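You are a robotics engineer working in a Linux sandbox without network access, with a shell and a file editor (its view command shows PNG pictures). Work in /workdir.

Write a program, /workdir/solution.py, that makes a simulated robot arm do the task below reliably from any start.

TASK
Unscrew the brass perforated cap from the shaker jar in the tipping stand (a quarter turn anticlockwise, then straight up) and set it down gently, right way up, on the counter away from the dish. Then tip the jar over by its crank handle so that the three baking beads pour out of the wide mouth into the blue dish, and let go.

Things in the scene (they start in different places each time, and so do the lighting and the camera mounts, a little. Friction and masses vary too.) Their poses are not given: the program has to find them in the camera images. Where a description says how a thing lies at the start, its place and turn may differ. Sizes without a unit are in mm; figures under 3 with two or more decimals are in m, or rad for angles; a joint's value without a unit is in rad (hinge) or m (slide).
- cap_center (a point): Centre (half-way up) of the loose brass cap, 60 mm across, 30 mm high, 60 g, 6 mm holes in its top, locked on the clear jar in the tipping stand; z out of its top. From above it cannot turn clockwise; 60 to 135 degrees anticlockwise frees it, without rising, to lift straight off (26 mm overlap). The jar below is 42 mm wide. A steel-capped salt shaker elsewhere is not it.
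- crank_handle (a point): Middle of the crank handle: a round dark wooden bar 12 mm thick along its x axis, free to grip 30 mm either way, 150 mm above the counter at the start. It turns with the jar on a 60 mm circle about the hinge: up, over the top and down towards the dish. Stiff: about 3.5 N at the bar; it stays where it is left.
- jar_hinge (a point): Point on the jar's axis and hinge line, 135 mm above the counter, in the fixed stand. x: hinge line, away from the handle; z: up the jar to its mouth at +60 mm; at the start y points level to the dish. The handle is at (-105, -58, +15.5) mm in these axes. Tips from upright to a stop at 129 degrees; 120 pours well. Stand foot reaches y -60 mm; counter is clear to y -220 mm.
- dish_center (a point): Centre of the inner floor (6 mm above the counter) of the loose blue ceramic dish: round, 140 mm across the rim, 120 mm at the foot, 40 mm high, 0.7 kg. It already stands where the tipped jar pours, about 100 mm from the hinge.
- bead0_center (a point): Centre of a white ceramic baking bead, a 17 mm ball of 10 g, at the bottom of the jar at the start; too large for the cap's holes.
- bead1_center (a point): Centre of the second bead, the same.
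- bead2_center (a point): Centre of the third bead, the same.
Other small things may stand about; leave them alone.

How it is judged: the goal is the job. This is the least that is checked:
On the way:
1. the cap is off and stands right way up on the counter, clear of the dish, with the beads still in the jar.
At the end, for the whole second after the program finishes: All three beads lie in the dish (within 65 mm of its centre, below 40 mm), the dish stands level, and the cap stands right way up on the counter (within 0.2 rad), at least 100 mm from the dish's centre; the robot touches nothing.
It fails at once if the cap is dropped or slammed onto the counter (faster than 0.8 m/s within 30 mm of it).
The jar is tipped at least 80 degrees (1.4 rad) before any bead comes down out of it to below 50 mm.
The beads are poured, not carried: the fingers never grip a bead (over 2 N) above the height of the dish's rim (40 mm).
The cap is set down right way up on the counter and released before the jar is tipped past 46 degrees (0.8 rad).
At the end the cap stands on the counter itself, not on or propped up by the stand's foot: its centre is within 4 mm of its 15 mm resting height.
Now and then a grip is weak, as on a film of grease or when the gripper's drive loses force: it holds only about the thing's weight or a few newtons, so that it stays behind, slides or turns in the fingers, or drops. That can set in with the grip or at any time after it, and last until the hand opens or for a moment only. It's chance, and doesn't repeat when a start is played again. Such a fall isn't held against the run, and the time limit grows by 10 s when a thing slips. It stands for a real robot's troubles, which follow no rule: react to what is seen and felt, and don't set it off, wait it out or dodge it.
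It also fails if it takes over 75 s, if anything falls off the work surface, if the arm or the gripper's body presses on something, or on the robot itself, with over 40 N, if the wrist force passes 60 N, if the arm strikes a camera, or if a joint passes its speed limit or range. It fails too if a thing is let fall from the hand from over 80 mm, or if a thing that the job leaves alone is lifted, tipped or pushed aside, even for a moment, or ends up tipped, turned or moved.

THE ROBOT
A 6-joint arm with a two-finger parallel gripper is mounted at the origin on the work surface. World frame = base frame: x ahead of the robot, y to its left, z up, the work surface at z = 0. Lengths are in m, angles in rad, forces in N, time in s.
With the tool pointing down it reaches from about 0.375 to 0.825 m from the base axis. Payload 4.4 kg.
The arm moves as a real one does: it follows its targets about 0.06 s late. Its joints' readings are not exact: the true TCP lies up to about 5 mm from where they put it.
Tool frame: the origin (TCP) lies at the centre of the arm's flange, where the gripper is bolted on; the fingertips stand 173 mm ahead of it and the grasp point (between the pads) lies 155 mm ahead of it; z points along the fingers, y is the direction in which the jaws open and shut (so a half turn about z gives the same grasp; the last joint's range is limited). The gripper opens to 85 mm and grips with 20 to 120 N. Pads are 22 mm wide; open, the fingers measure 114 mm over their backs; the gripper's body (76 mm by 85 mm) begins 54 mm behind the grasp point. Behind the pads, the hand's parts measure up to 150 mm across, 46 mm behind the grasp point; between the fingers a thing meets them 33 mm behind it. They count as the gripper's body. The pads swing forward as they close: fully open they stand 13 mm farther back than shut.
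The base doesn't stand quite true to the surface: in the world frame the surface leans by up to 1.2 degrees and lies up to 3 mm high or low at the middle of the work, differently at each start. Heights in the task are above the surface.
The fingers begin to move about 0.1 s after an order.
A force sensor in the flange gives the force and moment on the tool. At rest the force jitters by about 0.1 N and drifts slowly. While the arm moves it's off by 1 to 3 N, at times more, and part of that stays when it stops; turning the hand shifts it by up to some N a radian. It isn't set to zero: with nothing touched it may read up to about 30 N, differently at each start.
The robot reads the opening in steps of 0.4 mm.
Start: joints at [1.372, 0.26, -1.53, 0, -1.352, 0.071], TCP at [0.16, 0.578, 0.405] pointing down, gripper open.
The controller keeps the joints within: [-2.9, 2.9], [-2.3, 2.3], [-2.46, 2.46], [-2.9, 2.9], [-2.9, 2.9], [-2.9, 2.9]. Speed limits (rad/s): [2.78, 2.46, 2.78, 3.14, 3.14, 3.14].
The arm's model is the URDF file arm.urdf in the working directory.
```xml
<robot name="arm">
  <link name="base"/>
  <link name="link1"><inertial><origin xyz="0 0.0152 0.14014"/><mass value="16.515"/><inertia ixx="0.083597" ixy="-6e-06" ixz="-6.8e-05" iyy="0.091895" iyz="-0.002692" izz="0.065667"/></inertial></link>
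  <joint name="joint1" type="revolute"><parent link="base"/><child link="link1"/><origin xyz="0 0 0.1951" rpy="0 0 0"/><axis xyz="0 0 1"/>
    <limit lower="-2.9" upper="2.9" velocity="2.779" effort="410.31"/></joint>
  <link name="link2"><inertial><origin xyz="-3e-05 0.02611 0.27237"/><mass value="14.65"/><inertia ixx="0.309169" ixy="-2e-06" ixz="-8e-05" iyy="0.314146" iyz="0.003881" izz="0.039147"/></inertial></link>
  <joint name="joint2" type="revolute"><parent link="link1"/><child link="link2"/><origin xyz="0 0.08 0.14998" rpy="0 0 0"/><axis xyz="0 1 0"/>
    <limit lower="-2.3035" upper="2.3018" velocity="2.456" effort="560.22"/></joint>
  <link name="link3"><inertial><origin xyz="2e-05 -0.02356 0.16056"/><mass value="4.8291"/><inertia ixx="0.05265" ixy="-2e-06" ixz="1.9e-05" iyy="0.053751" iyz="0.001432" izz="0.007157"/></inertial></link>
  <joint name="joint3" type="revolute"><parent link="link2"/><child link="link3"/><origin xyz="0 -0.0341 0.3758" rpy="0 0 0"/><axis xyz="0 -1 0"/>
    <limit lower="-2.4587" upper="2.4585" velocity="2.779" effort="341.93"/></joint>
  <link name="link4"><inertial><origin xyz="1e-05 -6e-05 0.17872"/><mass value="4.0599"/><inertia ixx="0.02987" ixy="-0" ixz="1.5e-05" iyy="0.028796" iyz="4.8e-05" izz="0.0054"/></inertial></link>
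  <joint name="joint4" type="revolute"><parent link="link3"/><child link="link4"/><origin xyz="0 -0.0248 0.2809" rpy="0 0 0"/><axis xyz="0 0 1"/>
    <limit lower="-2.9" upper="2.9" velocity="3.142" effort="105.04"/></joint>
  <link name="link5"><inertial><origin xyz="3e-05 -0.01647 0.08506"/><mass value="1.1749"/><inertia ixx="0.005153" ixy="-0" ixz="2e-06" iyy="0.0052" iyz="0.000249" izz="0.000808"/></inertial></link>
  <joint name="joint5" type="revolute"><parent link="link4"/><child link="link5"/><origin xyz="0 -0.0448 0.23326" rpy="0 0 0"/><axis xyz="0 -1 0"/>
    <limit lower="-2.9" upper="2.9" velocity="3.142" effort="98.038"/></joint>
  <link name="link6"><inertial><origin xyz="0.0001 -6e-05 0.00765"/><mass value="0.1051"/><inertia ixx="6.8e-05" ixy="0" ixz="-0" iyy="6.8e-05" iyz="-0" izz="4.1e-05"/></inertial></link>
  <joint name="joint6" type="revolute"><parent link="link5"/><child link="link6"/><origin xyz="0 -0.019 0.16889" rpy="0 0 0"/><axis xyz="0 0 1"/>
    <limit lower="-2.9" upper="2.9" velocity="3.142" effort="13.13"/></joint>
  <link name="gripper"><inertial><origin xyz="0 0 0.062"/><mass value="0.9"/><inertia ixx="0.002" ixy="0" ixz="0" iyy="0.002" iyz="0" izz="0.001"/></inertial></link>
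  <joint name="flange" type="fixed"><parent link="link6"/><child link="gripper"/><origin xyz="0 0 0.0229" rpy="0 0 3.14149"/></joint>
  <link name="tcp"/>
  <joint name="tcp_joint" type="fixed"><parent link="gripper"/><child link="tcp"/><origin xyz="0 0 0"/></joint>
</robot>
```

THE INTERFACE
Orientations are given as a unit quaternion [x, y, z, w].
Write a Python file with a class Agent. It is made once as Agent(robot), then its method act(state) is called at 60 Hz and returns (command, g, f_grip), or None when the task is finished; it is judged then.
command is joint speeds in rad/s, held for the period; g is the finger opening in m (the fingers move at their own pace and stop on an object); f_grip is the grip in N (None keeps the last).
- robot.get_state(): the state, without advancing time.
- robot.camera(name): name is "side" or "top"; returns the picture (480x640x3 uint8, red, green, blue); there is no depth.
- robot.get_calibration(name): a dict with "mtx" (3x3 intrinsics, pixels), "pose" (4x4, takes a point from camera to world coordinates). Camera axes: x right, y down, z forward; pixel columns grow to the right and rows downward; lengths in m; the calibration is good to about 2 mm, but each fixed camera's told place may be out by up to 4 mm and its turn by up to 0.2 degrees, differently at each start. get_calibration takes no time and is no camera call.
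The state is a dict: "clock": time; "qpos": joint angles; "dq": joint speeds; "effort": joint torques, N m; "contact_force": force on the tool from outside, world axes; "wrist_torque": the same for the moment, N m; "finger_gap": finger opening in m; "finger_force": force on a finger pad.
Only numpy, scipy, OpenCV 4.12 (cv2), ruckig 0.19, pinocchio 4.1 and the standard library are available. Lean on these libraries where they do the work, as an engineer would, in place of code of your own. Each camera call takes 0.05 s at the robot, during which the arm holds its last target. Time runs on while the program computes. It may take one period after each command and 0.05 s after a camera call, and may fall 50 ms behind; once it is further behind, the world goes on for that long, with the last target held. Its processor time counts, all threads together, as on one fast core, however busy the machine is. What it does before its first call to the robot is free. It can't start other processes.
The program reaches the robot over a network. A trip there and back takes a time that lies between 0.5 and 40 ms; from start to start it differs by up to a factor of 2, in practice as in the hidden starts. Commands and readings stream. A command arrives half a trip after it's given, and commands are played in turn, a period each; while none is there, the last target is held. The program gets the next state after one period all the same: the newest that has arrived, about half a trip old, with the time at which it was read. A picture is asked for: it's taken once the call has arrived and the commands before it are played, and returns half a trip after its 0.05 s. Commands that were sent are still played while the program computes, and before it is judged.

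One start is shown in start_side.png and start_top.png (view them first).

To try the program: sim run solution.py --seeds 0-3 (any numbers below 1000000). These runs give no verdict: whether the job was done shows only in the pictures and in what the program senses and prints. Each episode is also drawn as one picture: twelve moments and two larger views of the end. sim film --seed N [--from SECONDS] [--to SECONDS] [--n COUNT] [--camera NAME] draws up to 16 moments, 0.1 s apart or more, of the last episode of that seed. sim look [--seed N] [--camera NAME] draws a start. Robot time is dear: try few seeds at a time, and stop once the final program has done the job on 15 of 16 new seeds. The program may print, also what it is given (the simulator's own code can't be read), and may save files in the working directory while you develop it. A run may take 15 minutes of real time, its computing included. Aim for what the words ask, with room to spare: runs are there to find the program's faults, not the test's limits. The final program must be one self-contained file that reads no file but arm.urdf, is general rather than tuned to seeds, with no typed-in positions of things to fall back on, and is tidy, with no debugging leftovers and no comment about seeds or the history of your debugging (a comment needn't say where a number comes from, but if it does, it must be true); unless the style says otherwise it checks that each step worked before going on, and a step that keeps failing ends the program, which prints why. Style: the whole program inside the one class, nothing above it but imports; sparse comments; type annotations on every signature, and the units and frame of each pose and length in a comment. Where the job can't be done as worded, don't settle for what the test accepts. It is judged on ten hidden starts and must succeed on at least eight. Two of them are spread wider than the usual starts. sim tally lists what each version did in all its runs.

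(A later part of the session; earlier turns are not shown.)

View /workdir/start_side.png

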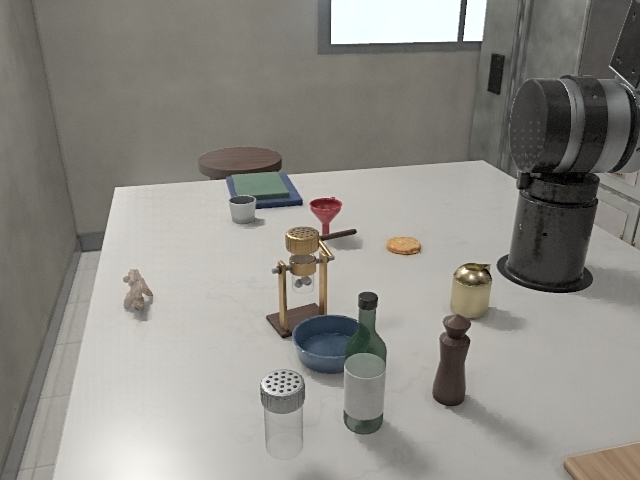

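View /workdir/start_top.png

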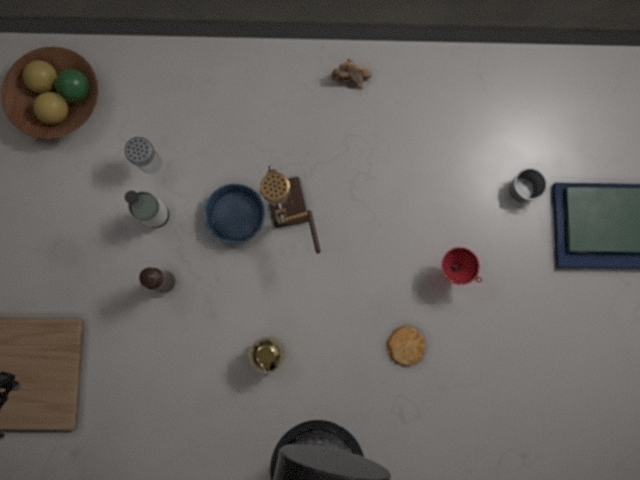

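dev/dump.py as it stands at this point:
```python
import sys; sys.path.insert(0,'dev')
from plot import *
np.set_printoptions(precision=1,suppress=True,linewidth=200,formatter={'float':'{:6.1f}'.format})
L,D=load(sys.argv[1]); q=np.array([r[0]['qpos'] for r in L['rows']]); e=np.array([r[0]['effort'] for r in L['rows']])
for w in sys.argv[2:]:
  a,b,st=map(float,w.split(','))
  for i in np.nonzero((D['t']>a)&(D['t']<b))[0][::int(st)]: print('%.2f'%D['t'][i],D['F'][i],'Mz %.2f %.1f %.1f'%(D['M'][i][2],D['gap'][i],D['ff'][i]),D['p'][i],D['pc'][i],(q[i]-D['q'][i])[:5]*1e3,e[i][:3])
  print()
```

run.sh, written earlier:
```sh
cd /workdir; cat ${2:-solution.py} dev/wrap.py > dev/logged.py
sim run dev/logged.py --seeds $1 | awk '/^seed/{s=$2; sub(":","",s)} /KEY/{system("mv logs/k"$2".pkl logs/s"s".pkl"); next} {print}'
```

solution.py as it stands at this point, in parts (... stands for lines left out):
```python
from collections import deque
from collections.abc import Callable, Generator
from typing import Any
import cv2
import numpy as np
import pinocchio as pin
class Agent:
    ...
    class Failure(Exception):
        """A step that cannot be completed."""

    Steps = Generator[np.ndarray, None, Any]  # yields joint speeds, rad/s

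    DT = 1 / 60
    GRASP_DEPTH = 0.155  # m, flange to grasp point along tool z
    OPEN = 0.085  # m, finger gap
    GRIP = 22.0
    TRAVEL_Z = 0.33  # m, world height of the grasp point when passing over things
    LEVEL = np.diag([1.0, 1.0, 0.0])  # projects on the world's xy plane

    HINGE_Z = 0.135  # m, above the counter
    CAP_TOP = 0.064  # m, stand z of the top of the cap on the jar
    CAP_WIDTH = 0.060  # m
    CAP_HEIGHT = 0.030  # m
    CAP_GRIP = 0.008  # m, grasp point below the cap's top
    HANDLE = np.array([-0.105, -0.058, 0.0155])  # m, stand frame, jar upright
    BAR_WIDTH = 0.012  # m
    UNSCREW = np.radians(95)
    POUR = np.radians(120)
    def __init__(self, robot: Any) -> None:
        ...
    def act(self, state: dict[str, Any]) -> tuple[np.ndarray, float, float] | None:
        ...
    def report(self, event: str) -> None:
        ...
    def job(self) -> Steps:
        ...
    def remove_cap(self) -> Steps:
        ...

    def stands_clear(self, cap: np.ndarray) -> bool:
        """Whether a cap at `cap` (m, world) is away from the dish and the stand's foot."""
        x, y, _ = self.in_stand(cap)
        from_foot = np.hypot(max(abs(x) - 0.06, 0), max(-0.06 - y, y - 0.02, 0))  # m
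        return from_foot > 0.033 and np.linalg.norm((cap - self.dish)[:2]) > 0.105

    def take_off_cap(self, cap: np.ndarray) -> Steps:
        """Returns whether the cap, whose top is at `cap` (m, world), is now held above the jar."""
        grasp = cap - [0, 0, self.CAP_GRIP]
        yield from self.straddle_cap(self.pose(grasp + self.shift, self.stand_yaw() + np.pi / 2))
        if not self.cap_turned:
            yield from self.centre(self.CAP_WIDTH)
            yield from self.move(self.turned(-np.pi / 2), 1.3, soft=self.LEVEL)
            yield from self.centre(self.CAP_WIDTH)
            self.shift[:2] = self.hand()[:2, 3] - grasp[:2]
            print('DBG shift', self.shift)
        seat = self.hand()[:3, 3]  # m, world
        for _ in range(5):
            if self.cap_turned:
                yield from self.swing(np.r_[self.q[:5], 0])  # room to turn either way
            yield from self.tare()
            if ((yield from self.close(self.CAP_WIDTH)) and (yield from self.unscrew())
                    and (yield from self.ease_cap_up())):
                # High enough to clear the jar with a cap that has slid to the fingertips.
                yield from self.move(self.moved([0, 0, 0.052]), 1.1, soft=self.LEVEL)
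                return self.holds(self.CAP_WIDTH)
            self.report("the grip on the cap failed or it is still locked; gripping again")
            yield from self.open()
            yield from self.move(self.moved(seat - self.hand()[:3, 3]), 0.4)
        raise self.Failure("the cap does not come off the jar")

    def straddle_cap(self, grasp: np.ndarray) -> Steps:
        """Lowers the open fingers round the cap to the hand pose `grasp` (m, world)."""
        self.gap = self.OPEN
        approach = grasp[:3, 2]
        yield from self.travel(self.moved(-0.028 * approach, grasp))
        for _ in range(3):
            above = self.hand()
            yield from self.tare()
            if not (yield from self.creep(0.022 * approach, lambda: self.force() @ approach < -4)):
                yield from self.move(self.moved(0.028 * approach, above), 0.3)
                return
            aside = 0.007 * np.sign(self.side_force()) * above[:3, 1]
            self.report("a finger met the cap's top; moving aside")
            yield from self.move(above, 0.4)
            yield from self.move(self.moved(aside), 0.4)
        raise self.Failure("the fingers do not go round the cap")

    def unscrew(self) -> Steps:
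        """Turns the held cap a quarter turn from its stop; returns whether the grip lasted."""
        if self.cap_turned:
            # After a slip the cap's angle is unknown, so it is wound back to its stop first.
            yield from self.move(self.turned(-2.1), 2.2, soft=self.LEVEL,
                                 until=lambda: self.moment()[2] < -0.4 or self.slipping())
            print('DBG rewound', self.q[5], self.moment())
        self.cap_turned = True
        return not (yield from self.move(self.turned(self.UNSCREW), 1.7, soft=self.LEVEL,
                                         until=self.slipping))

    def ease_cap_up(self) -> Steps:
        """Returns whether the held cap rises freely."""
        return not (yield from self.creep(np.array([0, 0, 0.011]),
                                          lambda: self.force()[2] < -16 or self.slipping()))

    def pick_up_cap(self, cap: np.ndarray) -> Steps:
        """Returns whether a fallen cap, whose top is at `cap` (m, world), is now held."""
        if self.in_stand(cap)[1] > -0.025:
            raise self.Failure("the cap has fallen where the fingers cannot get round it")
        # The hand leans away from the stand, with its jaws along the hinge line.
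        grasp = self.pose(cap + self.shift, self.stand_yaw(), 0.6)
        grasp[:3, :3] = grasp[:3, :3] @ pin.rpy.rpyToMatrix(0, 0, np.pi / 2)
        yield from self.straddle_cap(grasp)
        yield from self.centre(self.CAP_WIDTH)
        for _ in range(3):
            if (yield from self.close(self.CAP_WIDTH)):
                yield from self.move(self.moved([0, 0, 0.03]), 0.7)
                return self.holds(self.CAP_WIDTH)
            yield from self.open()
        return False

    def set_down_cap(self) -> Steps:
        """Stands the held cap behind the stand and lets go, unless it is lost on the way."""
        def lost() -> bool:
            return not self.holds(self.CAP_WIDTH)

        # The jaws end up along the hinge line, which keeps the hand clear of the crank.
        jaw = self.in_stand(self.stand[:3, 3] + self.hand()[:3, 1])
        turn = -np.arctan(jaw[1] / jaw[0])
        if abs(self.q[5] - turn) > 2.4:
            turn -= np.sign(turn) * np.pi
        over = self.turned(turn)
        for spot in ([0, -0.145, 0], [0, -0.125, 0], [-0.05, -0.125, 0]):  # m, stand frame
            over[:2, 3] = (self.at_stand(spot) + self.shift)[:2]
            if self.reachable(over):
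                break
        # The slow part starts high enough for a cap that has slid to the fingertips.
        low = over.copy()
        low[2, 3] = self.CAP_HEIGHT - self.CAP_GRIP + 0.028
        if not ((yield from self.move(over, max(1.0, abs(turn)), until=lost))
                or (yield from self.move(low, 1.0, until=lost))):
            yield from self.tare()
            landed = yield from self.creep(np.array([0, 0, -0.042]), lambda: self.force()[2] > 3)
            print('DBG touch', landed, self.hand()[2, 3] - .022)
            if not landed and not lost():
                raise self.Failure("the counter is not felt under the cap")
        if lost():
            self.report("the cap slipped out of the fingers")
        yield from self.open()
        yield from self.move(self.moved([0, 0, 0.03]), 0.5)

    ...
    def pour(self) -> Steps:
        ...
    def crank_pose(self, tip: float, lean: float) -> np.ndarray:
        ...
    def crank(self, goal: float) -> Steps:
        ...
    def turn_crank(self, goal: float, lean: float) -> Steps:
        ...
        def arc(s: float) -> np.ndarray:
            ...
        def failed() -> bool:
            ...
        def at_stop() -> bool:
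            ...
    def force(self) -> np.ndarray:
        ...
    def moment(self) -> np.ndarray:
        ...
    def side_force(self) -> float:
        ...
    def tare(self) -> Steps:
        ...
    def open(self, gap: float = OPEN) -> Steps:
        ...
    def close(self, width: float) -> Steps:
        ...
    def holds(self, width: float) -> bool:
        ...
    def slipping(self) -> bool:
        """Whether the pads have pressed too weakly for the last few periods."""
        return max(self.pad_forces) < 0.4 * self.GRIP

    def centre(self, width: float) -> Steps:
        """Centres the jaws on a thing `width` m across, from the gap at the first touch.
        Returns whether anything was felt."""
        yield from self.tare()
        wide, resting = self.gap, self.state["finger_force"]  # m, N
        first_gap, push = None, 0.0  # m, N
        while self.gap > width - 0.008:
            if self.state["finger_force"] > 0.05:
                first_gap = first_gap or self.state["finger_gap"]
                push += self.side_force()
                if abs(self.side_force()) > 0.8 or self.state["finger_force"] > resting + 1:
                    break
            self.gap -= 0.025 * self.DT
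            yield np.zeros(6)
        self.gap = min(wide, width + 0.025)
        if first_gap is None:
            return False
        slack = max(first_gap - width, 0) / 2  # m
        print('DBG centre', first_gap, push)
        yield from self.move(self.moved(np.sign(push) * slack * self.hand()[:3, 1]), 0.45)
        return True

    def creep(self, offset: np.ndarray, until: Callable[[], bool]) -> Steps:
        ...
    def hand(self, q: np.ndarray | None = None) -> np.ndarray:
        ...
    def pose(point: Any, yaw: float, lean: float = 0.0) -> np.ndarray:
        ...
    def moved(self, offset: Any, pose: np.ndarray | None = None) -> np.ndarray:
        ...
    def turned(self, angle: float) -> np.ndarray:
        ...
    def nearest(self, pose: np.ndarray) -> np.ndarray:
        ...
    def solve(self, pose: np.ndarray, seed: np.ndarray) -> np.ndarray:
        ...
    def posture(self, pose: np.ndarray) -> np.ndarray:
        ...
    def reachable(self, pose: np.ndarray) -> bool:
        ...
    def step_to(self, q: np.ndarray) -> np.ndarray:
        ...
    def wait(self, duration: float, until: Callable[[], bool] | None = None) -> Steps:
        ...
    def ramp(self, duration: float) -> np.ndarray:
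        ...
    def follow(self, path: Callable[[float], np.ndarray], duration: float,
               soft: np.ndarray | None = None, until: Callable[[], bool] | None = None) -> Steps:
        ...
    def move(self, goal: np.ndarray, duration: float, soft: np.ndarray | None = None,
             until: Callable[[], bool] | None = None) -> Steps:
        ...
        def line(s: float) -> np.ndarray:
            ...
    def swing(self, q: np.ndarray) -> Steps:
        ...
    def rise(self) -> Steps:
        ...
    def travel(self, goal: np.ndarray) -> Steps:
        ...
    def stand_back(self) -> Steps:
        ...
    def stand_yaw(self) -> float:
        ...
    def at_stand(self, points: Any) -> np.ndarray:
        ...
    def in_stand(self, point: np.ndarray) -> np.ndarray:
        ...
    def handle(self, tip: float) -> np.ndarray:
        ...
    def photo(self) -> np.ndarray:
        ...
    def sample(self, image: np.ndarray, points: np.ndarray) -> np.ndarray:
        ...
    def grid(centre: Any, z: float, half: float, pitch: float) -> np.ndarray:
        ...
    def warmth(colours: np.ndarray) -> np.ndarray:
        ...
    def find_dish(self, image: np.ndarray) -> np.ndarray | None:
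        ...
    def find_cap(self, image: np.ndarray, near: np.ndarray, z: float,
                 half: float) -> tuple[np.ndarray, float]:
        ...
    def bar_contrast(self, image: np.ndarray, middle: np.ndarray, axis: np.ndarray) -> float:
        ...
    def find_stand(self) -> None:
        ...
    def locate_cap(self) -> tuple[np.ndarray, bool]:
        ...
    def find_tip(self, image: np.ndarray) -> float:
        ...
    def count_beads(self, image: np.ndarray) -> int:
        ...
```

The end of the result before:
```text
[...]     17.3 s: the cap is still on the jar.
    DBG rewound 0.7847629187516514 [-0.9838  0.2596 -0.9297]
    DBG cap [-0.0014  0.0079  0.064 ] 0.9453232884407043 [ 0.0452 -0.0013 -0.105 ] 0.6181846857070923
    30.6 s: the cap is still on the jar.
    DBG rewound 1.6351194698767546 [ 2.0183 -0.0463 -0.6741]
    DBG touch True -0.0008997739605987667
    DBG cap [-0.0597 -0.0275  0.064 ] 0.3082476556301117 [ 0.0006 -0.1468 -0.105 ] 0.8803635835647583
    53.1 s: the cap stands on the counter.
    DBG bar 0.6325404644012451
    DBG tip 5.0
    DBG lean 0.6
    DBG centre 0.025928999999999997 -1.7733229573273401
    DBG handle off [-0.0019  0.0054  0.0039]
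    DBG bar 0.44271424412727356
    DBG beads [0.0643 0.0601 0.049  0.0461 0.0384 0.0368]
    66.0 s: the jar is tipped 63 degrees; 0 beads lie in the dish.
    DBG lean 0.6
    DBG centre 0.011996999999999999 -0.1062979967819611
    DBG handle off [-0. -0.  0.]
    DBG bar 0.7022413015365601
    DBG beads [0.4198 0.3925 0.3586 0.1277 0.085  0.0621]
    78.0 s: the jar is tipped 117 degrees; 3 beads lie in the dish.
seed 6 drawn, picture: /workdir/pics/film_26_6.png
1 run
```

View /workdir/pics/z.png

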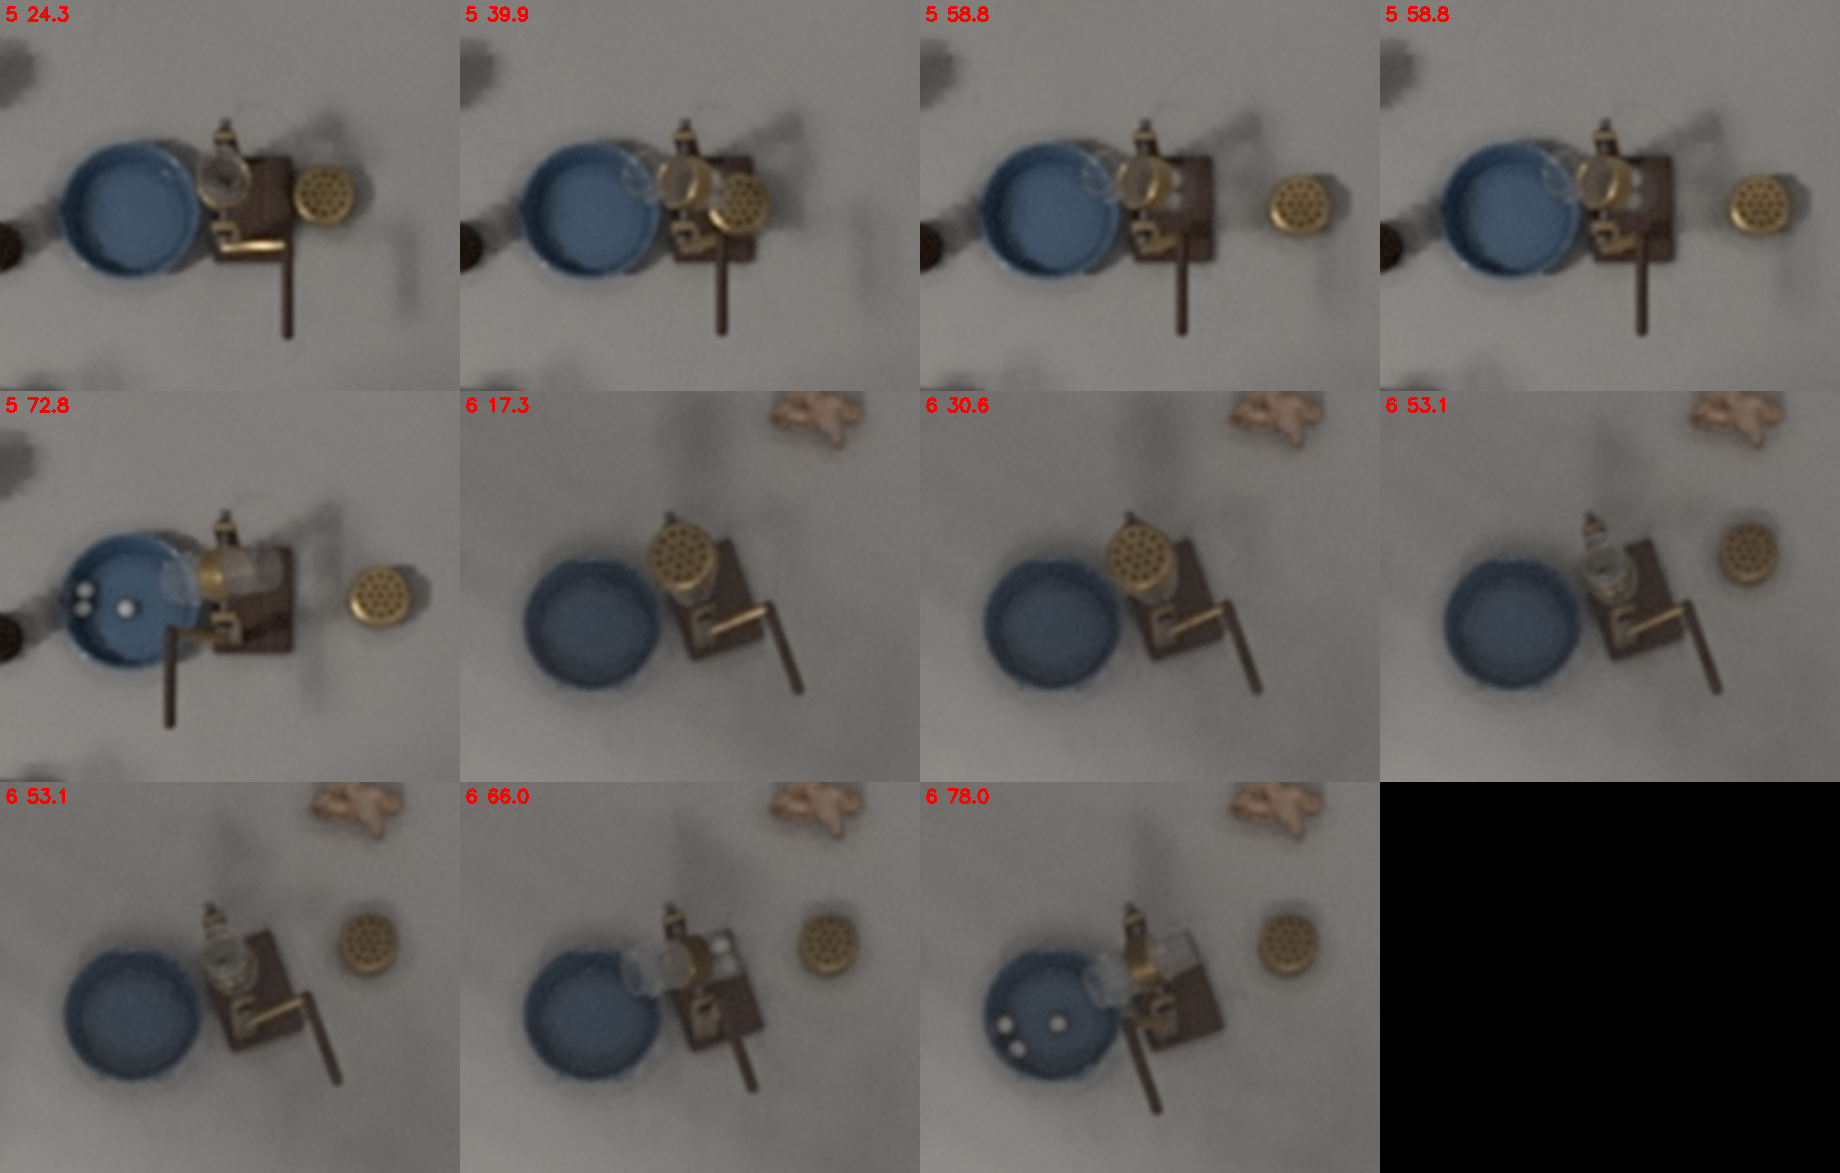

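```bash
cd /workdir; python3 dev/plot.py 5 24 58; cp pics/plot.png pics/plotA.png; python3 dev/plot.py 6 9 46; python3 dev/dump.py 6 12.3,14.6,5
```

View /workdir/pics/plotA.png

View /workdir/pics/plot.png

```text
24.3 remove_cap/pick_up_cap/straddle_cap/travel/swing | 33.3 remove_cap/set_down_cap/move/follow | 37.3 remove_cap/stand_back/rise/move/follow | 39.9 remove_cap/pick_up_cap/straddle_cap/travel/swing | 48.9 remove_cap/set_down_cap/move/follow | 56.0 remove_cap/stand_back/rise/move/follow
15.6 remove_cap/stand_back/rise/move/follow | 17.3 remove_cap/take_off_cap/straddle_cap/travel/swing | 28.9 remove_cap/stand_back/rise/move/follow | 30.6 remove_cap/take_off_cap/straddle_cap/travel/swing | 43.3 remove_cap/set_down_cap/move/follow
12.32 [   0.7    0.2   -0.6] Mz -0.05 59.6 13.9 [  -0.0   -0.0   56.2] [   0.0    0.0   56.0] [  -0.0    0.1    0.5    0.1   -0.7] [ -20.9  -70.2   62.2]
12.40 [   0.5    0.8   -0.2] Mz -0.05 59.6 13.9 [  -0.0   -0.0   56.2] [   0.0    0.0   56.0] [  -0.1    0.2    0.5    0.1   -0.7] [ -20.9  -70.1   62.3]
12.48 [   1.1    0.9   -0.6] Mz -0.06 59.6 13.8 [  -0.0    0.0   56.1] [   0.0    0.0   56.0] [  -0.0    0.2    0.5    0.1   -0.7] [ -20.9  -70.2   62.2]
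12.57 [   1.2    1.1   -0.7] Mz -0.05 59.6 13.8 [  -0.0    0.0   56.2] [   0.0    0.0   56.0] [  -0.0    0.2    0.5    0.1   -0.7] [ -20.9  -70.1   62.3]
12.65 [   1.1    0.9   -0.5] Mz -0.04 59.6 13.9 [  -0.0   -0.0   56.2] [   0.0    0.0   56.0] [  -0.0    0.1    0.5    0.1   -0.7] [ -20.9  -70.2   62.2]
12.73 [   0.8    1.3   -0.7] Mz -0.02 59.6 13.9 [  -0.0    0.0   56.1] [   0.0    0.0   56.0] [  -0.0    0.2    0.5    0.1   -0.7] [ -20.9  -70.2   62.2]
12.82 [   1.1    1.9   -0.6] Mz -0.01 59.6 13.9 [  -0.0    0.0   56.1] [   0.0    0.0   56.0] [  -0.0    0.2    0.5    0.1   -0.7] [ -20.9  -70.1   62.3]
12.90 [   1.5    2.0   -0.8] Mz -0.02 59.6 13.9 [  -0.0    0.0   56.2] [   0.0    0.0   56.0] [  -0.0    0.1    0.5    0.1   -0.7] [ -20.9  -70.1   62.3]
12.98 [   1.6    1.7   -1.0] Mz -0.01 59.6 13.9 [  -0.0   -0.0   56.2] [   0.0    0.0   56.0] [  -0.0    0.2    0.5    0.1   -0.7] [ -20.9  -70.1   62.3]
13.07 [   2.0    1.2   -1.1] Mz 0.01 59.6 13.9 [  -0.0    0.0   56.1] [   0.0    0.0   56.0] [  -0.0    0.2    0.5    0.1   -0.7] [ -20.9  -70.1   62.3]
13.15 [   2.4    2.3   -0.9] Mz 0.02 59.6 13.9 [  -0.0    0.0   56.1] [   0.0    0.0   56.0] [  -0.0    0.2    0.5    0.1   -0.7] [ -20.9  -70.1   62.2]
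13.23 [   2.2    2.0   -0.5] Mz 0.01 59.6 13.9 [  -0.0    0.0   56.2] [   0.0    0.0   56.0] [  -0.0    0.2    0.5    0.1   -0.7] [ -20.9  -71.7   62.3]
13.32 [   1.8    1.9   -1.0] Mz 0.01 59.6 13.9 [  -0.0    0.0   56.2] [   0.0    0.0   56.0] [  -0.0    0.1    0.5    0.1   -0.7] [ -20.8  -73.5   62.3]
13.40 [   1.9    2.1   -1.1] Mz -0.01 59.6 13.9 [  -0.0    0.0   56.1] [   0.0    0.0   56.0] [  -0.0    0.2    0.5    0.1   -0.7] [ -20.7  -75.2   62.3]
13.48 [   1.8    2.6   -0.8] Mz 0.01 59.6 13.9 [  -0.0   -0.1   56.2] [  -0.0    0.0   56.4] [  -0.0    0.4    0.2   -0.3   -0.1] [ -20.6  -77.3   62.5]
13.57 [   1.8    2.2   -0.6] Mz -0.01 59.6 13.9 [  -0.1   -0.4   56.2] [  -0.0    0.0   57.3] [  -0.0    1.0   -0.8   -1.1    1.5] [ -20.5  -86.2   68.5]
13.65 [   1.8    2.0   -1.0] Mz -0.00 59.6 13.9 [   0.2   -0.5   56.6] [  -0.0    0.0   58.2] [  -0.0    1.6   -1.1   -1.1    3.1] [ -20.5  -94.9   66.8]
13.73 [   2.1    1.6   -1.9] Mz 0.01 59.6 13.6 [   0.1   -0.4   57.4] [  -0.0    0.0   59.1] [  -0.0    2.2   -0.3   -1.1    2.0] [ -20.4 -104.8   62.9]
13.82 [   1.8    2.6   -1.1] Mz 0.01 59.6 13.2 [   0.2   -0.4   58.2] [  -0.0    0.0   60.0] [  -0.0    2.8    0.1   -1.1    1.8] [ -20.3 -116.3   62.2]
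13.90 [   2.1    1.9   -1.4] Mz -0.00 59.6 13.0 [   0.1   -0.4   58.7] [  -0.0    0.0   61.0] [  -0.1    3.4    0.1   -1.1    1.8] [ -20.2 -126.9   63.1]
13.98 [   2.1    2.2   -1.7] Mz 0.00 59.6 12.6 [  -0.1   -0.4   59.6] [  -0.0    0.0   61.9] [  -0.0    3.1   -0.2   -1.1    1.6] [ -20.2 -126.1   64.2]
14.07 [   1.6    2.4   -1.5] Mz -0.00 59.6 11.9 [  -0.0   -0.4   61.2] [  -0.0    0.0   62.8] [  -0.0    2.1   -0.3   -1.1    1.4] [ -20.1 -120.2   64.4]
14.15 [   1.7    2.4   -1.0] Mz 0.01 59.6 11.2 [   0.1   -0.4   63.1] [  -0.0    0.0   63.7] [  -0.0    0.7   -0.3   -1.1    1.3] [ -20.0 -114.2   64.0]
14.23 [   1.6    2.4   -1.6] Mz 0.00 59.6 12.9 [   0.3   -0.5   64.7] [  -0.0    0.0   64.6] [  -0.0   -0.2   -0.2   -1.1    1.3] [ -20.0 -111.4   63.6]
14.32 [   1.6    2.7   -1.6] Mz 0.02 59.6 13.8 [   0.4   -0.5   65.9] [  -0.0    0.0   65.5] [   0.0   -0.6   -0.2   -1.1    1.3] [ -19.9 -112.2   63.7]
14.40 [   1.8    2.4   -1.7] Mz 0.01 59.6 13.9 [   0.3   -0.5   66.7] [  -0.0    0.0   66.5] [  -0.0   -0.4   -0.3   -1.1    1.3] [ -19.8 -115.1   63.9]
14.48 [   2.1    2.1   -1.6] Mz 0.00 59.6 13.9 [   0.3   -0.5   67.3] [  -0.0    0.0   67.0] [  -0.0   -0.2    0.1   -1.1    0.8] [ -19.7 -117.5   63.8]
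14.57 [   1.6    2.4   -1.4] Mz -0.00 59.6 13.9 [   0.3   -0.5   67.9] [  -0.0    0.0   67.5] [  -0.0   -0.1    0.3   -1.1    0.8] [ -19.6 -116.3   62.2]
```

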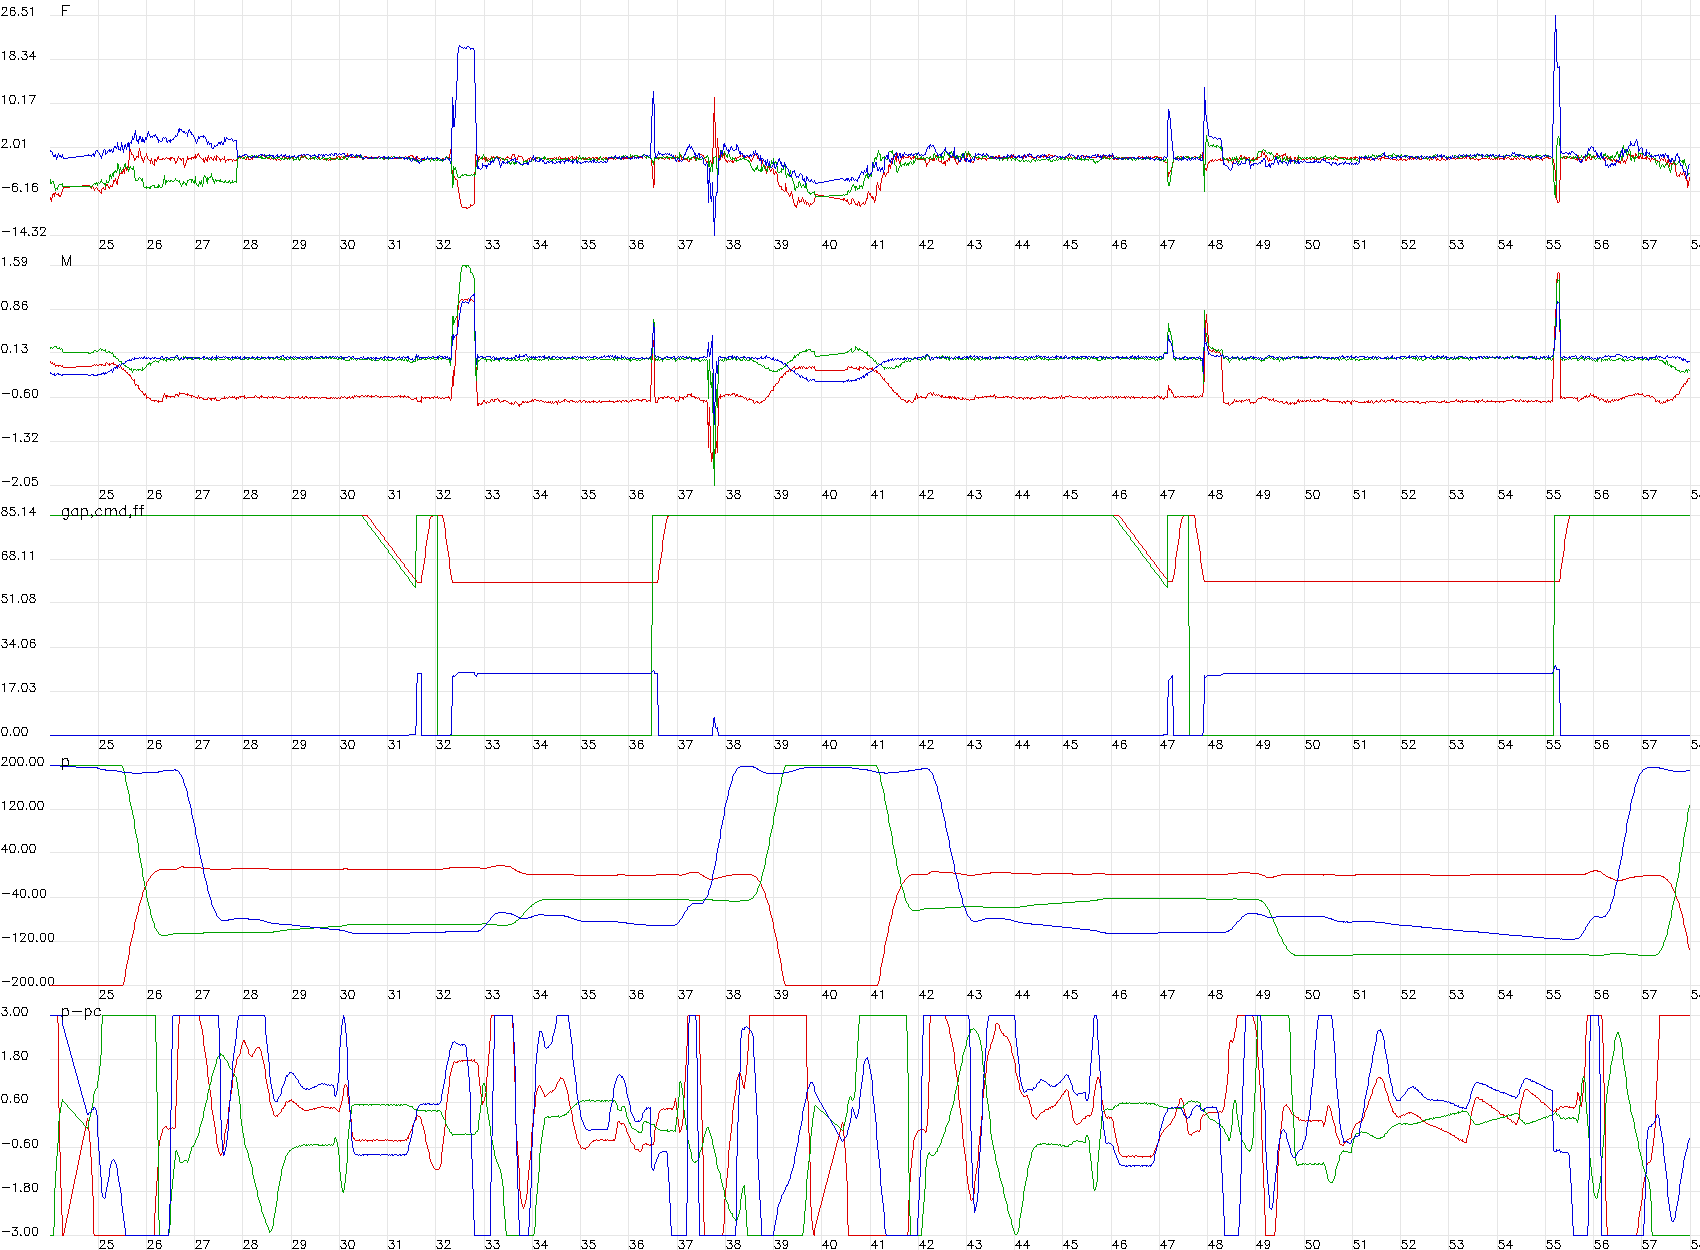

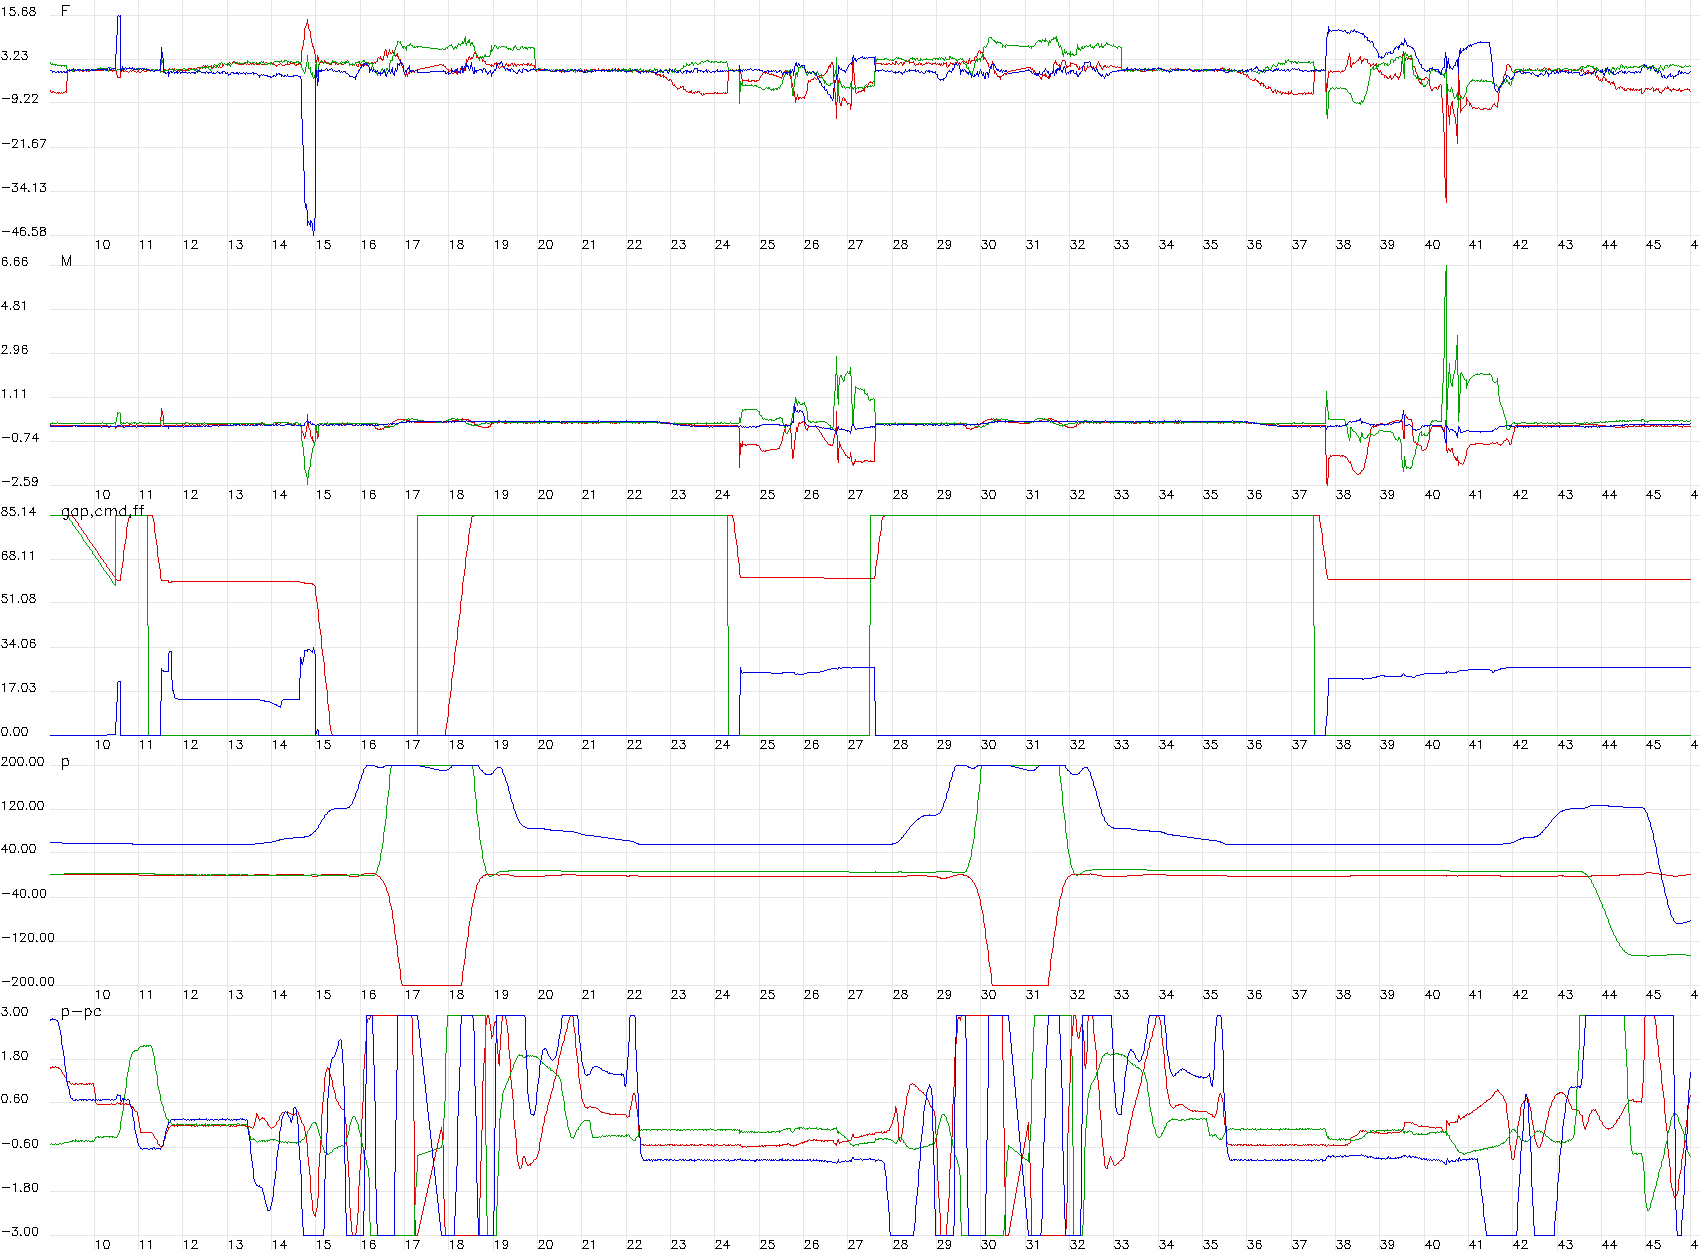

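```bash
cd /workdir; python3 - <<'E'
s=open('solution.py').read()
def rep(a,b):
    global s
    assert s.count(a)==1,a
    s=s.replace(a,b)
rep("GRIP = 22.0","GRIP = 20.0"); rep("< 0.4 * self.GRIP","< 0.8 * self.GRIP")
a=s.index("    def take_off_cap("); b=s.index("    def unscrew(")
s=s[:a]+'''    def take_off_cap(self, cap: np.ndarray) -> Steps:
        """Returns whether the cap, whose top is at `cap` (m, world), is now held above the jar."""
        seen = cap - [0, 0, self.CAP_GRIP]  # m, world
        upright = self.at_stand([0, 0, self.CAP_TOP - self.CAP_GRIP])  # m, world
        if self.cap_turned:
            # Squeezing across the hinge line rights a jar that a slip has nudged.
            yield from self.straddle_cap(self.pose(seen + self.shift, self.stand_yaw()))
            yield from self.move(self.moved(upright + self.shift - self.hand()[:3, 3]), 0.4)
            yield from self.close(self.CAP_WIDTH)
            yield from self.open()
        else:
            yield from self.straddle_cap(self.pose(seen, self.stand_yaw() + np.pi / 2))
            yield from self.centre(self.CAP_WIDTH)
            yield from self.move(self.turned(-np.pi / 2), 1.3, soft=self.LEVEL)
            yield from self.centre(self.CAP_WIDTH)
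            self.shift[:2] = (self.hand()[:3, 3] - upright)[:2]
            print('DBG shift', self.shift)
        for _ in range(5):
            if self.cap_turned:
                yield from self.swing(np.r_[self.q[:5], 0])  # room to turn either way
            yield from self.tare()
            if ((yield from self.close(self.CAP_WIDTH)) and (yield from self.unscrew())
                    and (yield from self.lift_cap())):
                return self.holds(self.CAP_WIDTH)
            self.report("the grip on the cap is weak or the cap is still locked; gripping again")
            yield from self.open()
            yield from self.move(self.moved(upright + self.shift - self.hand()[:3, 3]), 0.4)
        raise self.Failure("the cap does not come off the jar")

    def straddle_cap(self, grasp: np.ndarray, run_in: float = 0.0) -> Steps:
        """Brings the open fingers round the cap to the hand pose `grasp` (m, world), after an
        extra `run_in` m along the tool axis."""
        self.gap = self.OPEN
        approach = grasp[:3, 2]
        yield from self.travel(self.moved(-(0.028 + run_in) * approach, grasp))
        if run_in:
            yield from self.move(self.moved(run_in * approach), 0.8)
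        for _ in range(3):
            above = self.hand()
            yield from self.tare()
            if not (yield from self.creep(0.022 * approach, lambda: self.force() @ approach < -4)):
                yield from self.move(self.moved(0.028 * approach, above), 0.3)
                return
            aside = 0.007 * np.sign(self.side_force()) * above[:3, 1]  # m, world
            self.report("a finger met the cap's top; moving aside")
            yield from self.move(above, 0.4)
            yield from self.move(self.moved(aside), 0.4)
        raise self.Failure("the fingers do not go round the cap")

'''+s[b:]
a=s.index("    def ease_cap_up("); b=s.index("    def pick_up_cap")
s=s[:a]+'''    def lift_cap(self) -> Steps:
        """Returns whether the hand rose clear of the jar; if not, the cap is back on its seat."""
        seat = self.hand()[:3, 3]  # m, world

        def failed() -> bool:
            on_neck = self.hand()[2, 3] - seat[2] < 0.028
            return self.force()[2] < -20 or (on_neck and self.slipping())

        # The lift is high enough for a cap that has slid to the fingertips.
        if ((yield from self.creep(np.array([0, 0, 0.011]), failed, soft=self.LEVEL))
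                or (yield from self.move(self.moved([0, 0, 0.052]), 1.1, self.LEVEL, failed))):
            yield from self.creep(seat - self.hand()[:3, 3], lambda: self.force()[2] > 4)
            return False
        return True

'''+s[b:]
a=s.index("        yield from self.straddle_cap(grasp)"); b=s.index("    def set_down_cap")
s=s[:a]+'''        yield from self.straddle_cap(grasp, run_in=0.1)
        yield from self.centre(self.CAP_WIDTH)
        if not (yield from self.close(self.CAP_WIDTH)):
            yield from self.open()
            yield from self.close(self.CAP_WIDTH)
        yield from self.move(self.moved(-0.11 * grasp[:3, 2]), 1.2)
        return self.holds(self.CAP_WIDTH)

'''+s[b:]
rep('''        if not ((yield from self.move(over, max(1.0, abs(turn)), until=lost))
                or (yield from self.move(low, 1.0, until=lost))):
''','''        yield from self.move(over, max(1.0, abs(turn)))
        if not (yield from self.move(low, 1.0, until=lost)):
''')
open('solution.py','w').write(s)
E
time bash dev/run.sh 7-14 | grep -v -e 'DBG centre' -e 'DBG lean' -e 'DBG bar' -e drawn
```

```text
seed 7: ran (41.42 s, 0.79 s of it while the program computed)
  peaks (forces smoothed over 0.04 s; joint_speed as a share of its limit): {'wrist_N': 34.15, 'joint_speed': 0.71}
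  printed:
    DBG stand [0.6175 0.108  0.135 ] -25.40983737149327 0.9477792382240295 0.7567244172096252
    DBG shift [ 0.0022 -0.0015  0.    ]
    DBG touch True -0.0018329092345286194
    DBG cap [-0.043  -0.0237  0.064 ] 0.30752724409103394 [ 0.0011 -0.1467 -0.105 ] 0.9379069209098816
    24.6 s: the cap stands on the counter.
    DBG tip 0.0
    DBG handle off [0.001  0.0022 0.0016]
    DBG beads [0.5765 0.551  0.4238 0.1681 0.1527 0.1473]
    39.9 s: the jar is tipped 123 degrees; 3 beads lie in the dish.
seed 8: ran (41.2 s, 0.81 s of it while the program computed)
  peaks (forces smoothed over 0.04 s; joint_speed as a share of its limit): {'wrist_N': 26.09, 'joint_speed': 0.71}
  printed:
    DBG stand [ 0.6825 -0.0225  0.135 ] -4.210593137499645 0.934556782245636 0.8885144591331482
    DBG shift [ 0.0001 -0.0013  0.    ]
    DBG touch True 0.001900251683698971
    DBG cap [-0.0598 -0.0054  0.064 ] 0.35745319724082947 [ 0.0007 -0.1463 -0.105 ] 0.9056945443153381
    24.5 s: the cap stands on the counter.
    DBG tip 0.0
    DBG handle off [0.0001 0.0008 0.0005]
    DBG beads [0.4308 0.4057 0.3498 0.1796 0.1546 0.1426]
    39.7 s: the jar is tipped 120 degrees; 3 beads lie in the dish.
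seed 9: ran (41.2 s, 0.72 s of it while the program computed)
  peaks (forces smoothed over 0.04 s; joint_speed as a share of its limit): {'wrist_N': 34.69, 'joint_speed': 0.71}
  printed:
    DBG stand [ 0.703 -0.139  0.135] 22.511283197919383 0.9227491021156311 0.9455071091651917
    DBG shift [-0.0056 -0.0042  0.    ]
    DBG touch True 0.001766855389753151
    DBG cap [-0.0505  0.035   0.064 ] 0.28036171197891235 [ 0.0004 -0.1452 -0.105 ] 0.8746892809867859
    24.4 s: the cap stands on the counter.
    DBG tip 7.0
    DBG handle off [-0.0003  0.0007  0.0005]
    DBG beads [0.5314 0.5272 0.505  0.127  0.0785 0.0658]
    39.7 s: the jar is tipped 121 degrees; 3 beads lie in the dish.
seed 10: ran (41.12 s, 0.73 s of it while the program computed)
  peaks (forces smoothed over 0.04 s; joint_speed as a share of its limit): {'wrist_N': 20.3, 'joint_speed': 0.71}
  printed:
    DBG stand [ 0.541 -0.078  0.135] -18.81893843151475 0.8785827159881592 0.7222380042076111
    DBG shift [ 0.0007 -0.0011  0.    ]
    DBG touch True 0.0004337586225626952
    DBG cap [-0.0629 -0.0014  0.064 ] 0.32465964555740356 [-0.0003 -0.1448 -0.105 ] 0.9290355443954468
    24.7 s: the cap stands on the counter.
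    DBG tip 0.0
    DBG handle off [0.0005 0.0015 0.0011]
    DBG beads [0.475  0.4197 0.4104 0.1358 0.1259 0.0818]
    39.7 s: the jar is tipped 120 degrees; 3 beads lie in the dish.
seed 11: ran (40.37 s, 0.62 s of it while the program computed)
  peaks (forces smoothed over 0.04 s; joint_speed as a share of its limit): {'wrist_N': 28.33, 'joint_speed': 0.71}
  printed:
    DBG stand [0.5625 0.0995 0.135 ] 0.7791668640720814 0.9074419736862183 0.9626374840736389
    DBG shift [ 0.0073 -0.0014  0.    ]
    DBG touch True 0.0016336994225816734
    DBG cap [-0.0097 -0.0549  0.064 ] 0.29656675457954407 [ 0.001 -0.144 -0.105] 0.9053699374198914
    23.8 s: the cap stands on the counter.
    DBG tip 0.0
    DBG handle off [ 0.     -0.0003 -0.0002]
    DBG beads [0.5635 0.4736 0.4416 0.1753 0.1305 0.1086]
    38.9 s: the jar is tipped 121 degrees; 3 beads lie in the dish.
seed 12: ran (40.81 s, 0.72 s of it while the program computed)
  peaks (forces smoothed over 0.04 s; joint_speed as a share of its limit): {'wrist_N': 29.86, 'joint_speed': 0.71}
  printed:
    DBG stand [0.512 0.161 0.135] 15.525867448449773 0.8908824324607849 0.89942866563797
    DBG shift [ 0.0016 -0.0032  0.    ]
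    DBG touch True 0.002833712661806591
    DBG cap [-0.0632 -0.0032  0.064 ] 0.3172999620437622 [ 0.0023 -0.1449 -0.105 ] 0.8872773051261902
    24.2 s: the cap stands on the counter.
    DBG tip 0.0
    DBG handle off [-0.0001  0.0003  0.0002]
    DBG beads [0.4425 0.395  0.3908 0.1988 0.1831 0.1764]
    39.4 s: the jar is tipped 122 degrees; 3 beads lie in the dish.
seed 13: ran (40.85 s, 0.83 s of it while the program computed)
  peaks (forces smoothed over 0.04 s; joint_speed as a share of its limit): {'wrist_N': 29.2, 'joint_speed': 0.71}
  printed:
    DBG stand [0.5475 0.0915 0.135 ] 6.200797787884447 0.9277220368385315 0.6938449740409851
    DBG shift [-0.0023 -0.0038  0.    ]
    DBG touch True -0.0004995981300492738
    DBG cap [-0.0569 -0.024   0.064 ] 0.31919074058532715 [ 0.0005 -0.1439 -0.105 ] 0.8889487981796265
    24.3 s: the cap stands on the counter.
    DBG tip 0.0
    DBG handle off [-0.0002  0.0021  0.0014]
    DBG beads [0.4185 0.4095 0.3842 0.0985 0.0747 0.0731]
    39.4 s: the jar is tipped 121 degrees; 3 beads lie in the dish.
seed 14: ran (40.41 s, 0.72 s of it while the program computed)
  peaks (forces smoothed over 0.04 s; joint_speed as a share of its limit): {'wrist_N': 29.69, 'joint_speed': 0.71}
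  printed:
    DBG stand [0.6855 0.006  0.135 ] 8.230886179523683 0.9568113088607788 0.8027717471122742
    DBG shift [ 0.003 -0.007  0.   ]
    DBG touch True 0.0019002308467628778
    DBG cap [-0.0577  0.0205  0.064 ] 0.3382181227207184 [ 0.002  -0.1468 -0.105 ] 0.945363461971283
    23.9 s: the cap stands on the counter.
    DBG tip 0.0
    DBG handle off [-0.0003  0.0022  0.0015]
    DBG beads [0.4862 0.4449 0.4389 0.177  0.0628 0.0581]
    39.0 s: the jar is tipped 122 degrees; 3 beads lie in the dish.
8 run

real	1m23.850s
user	0m0.053s
sys	0m0.024s
```

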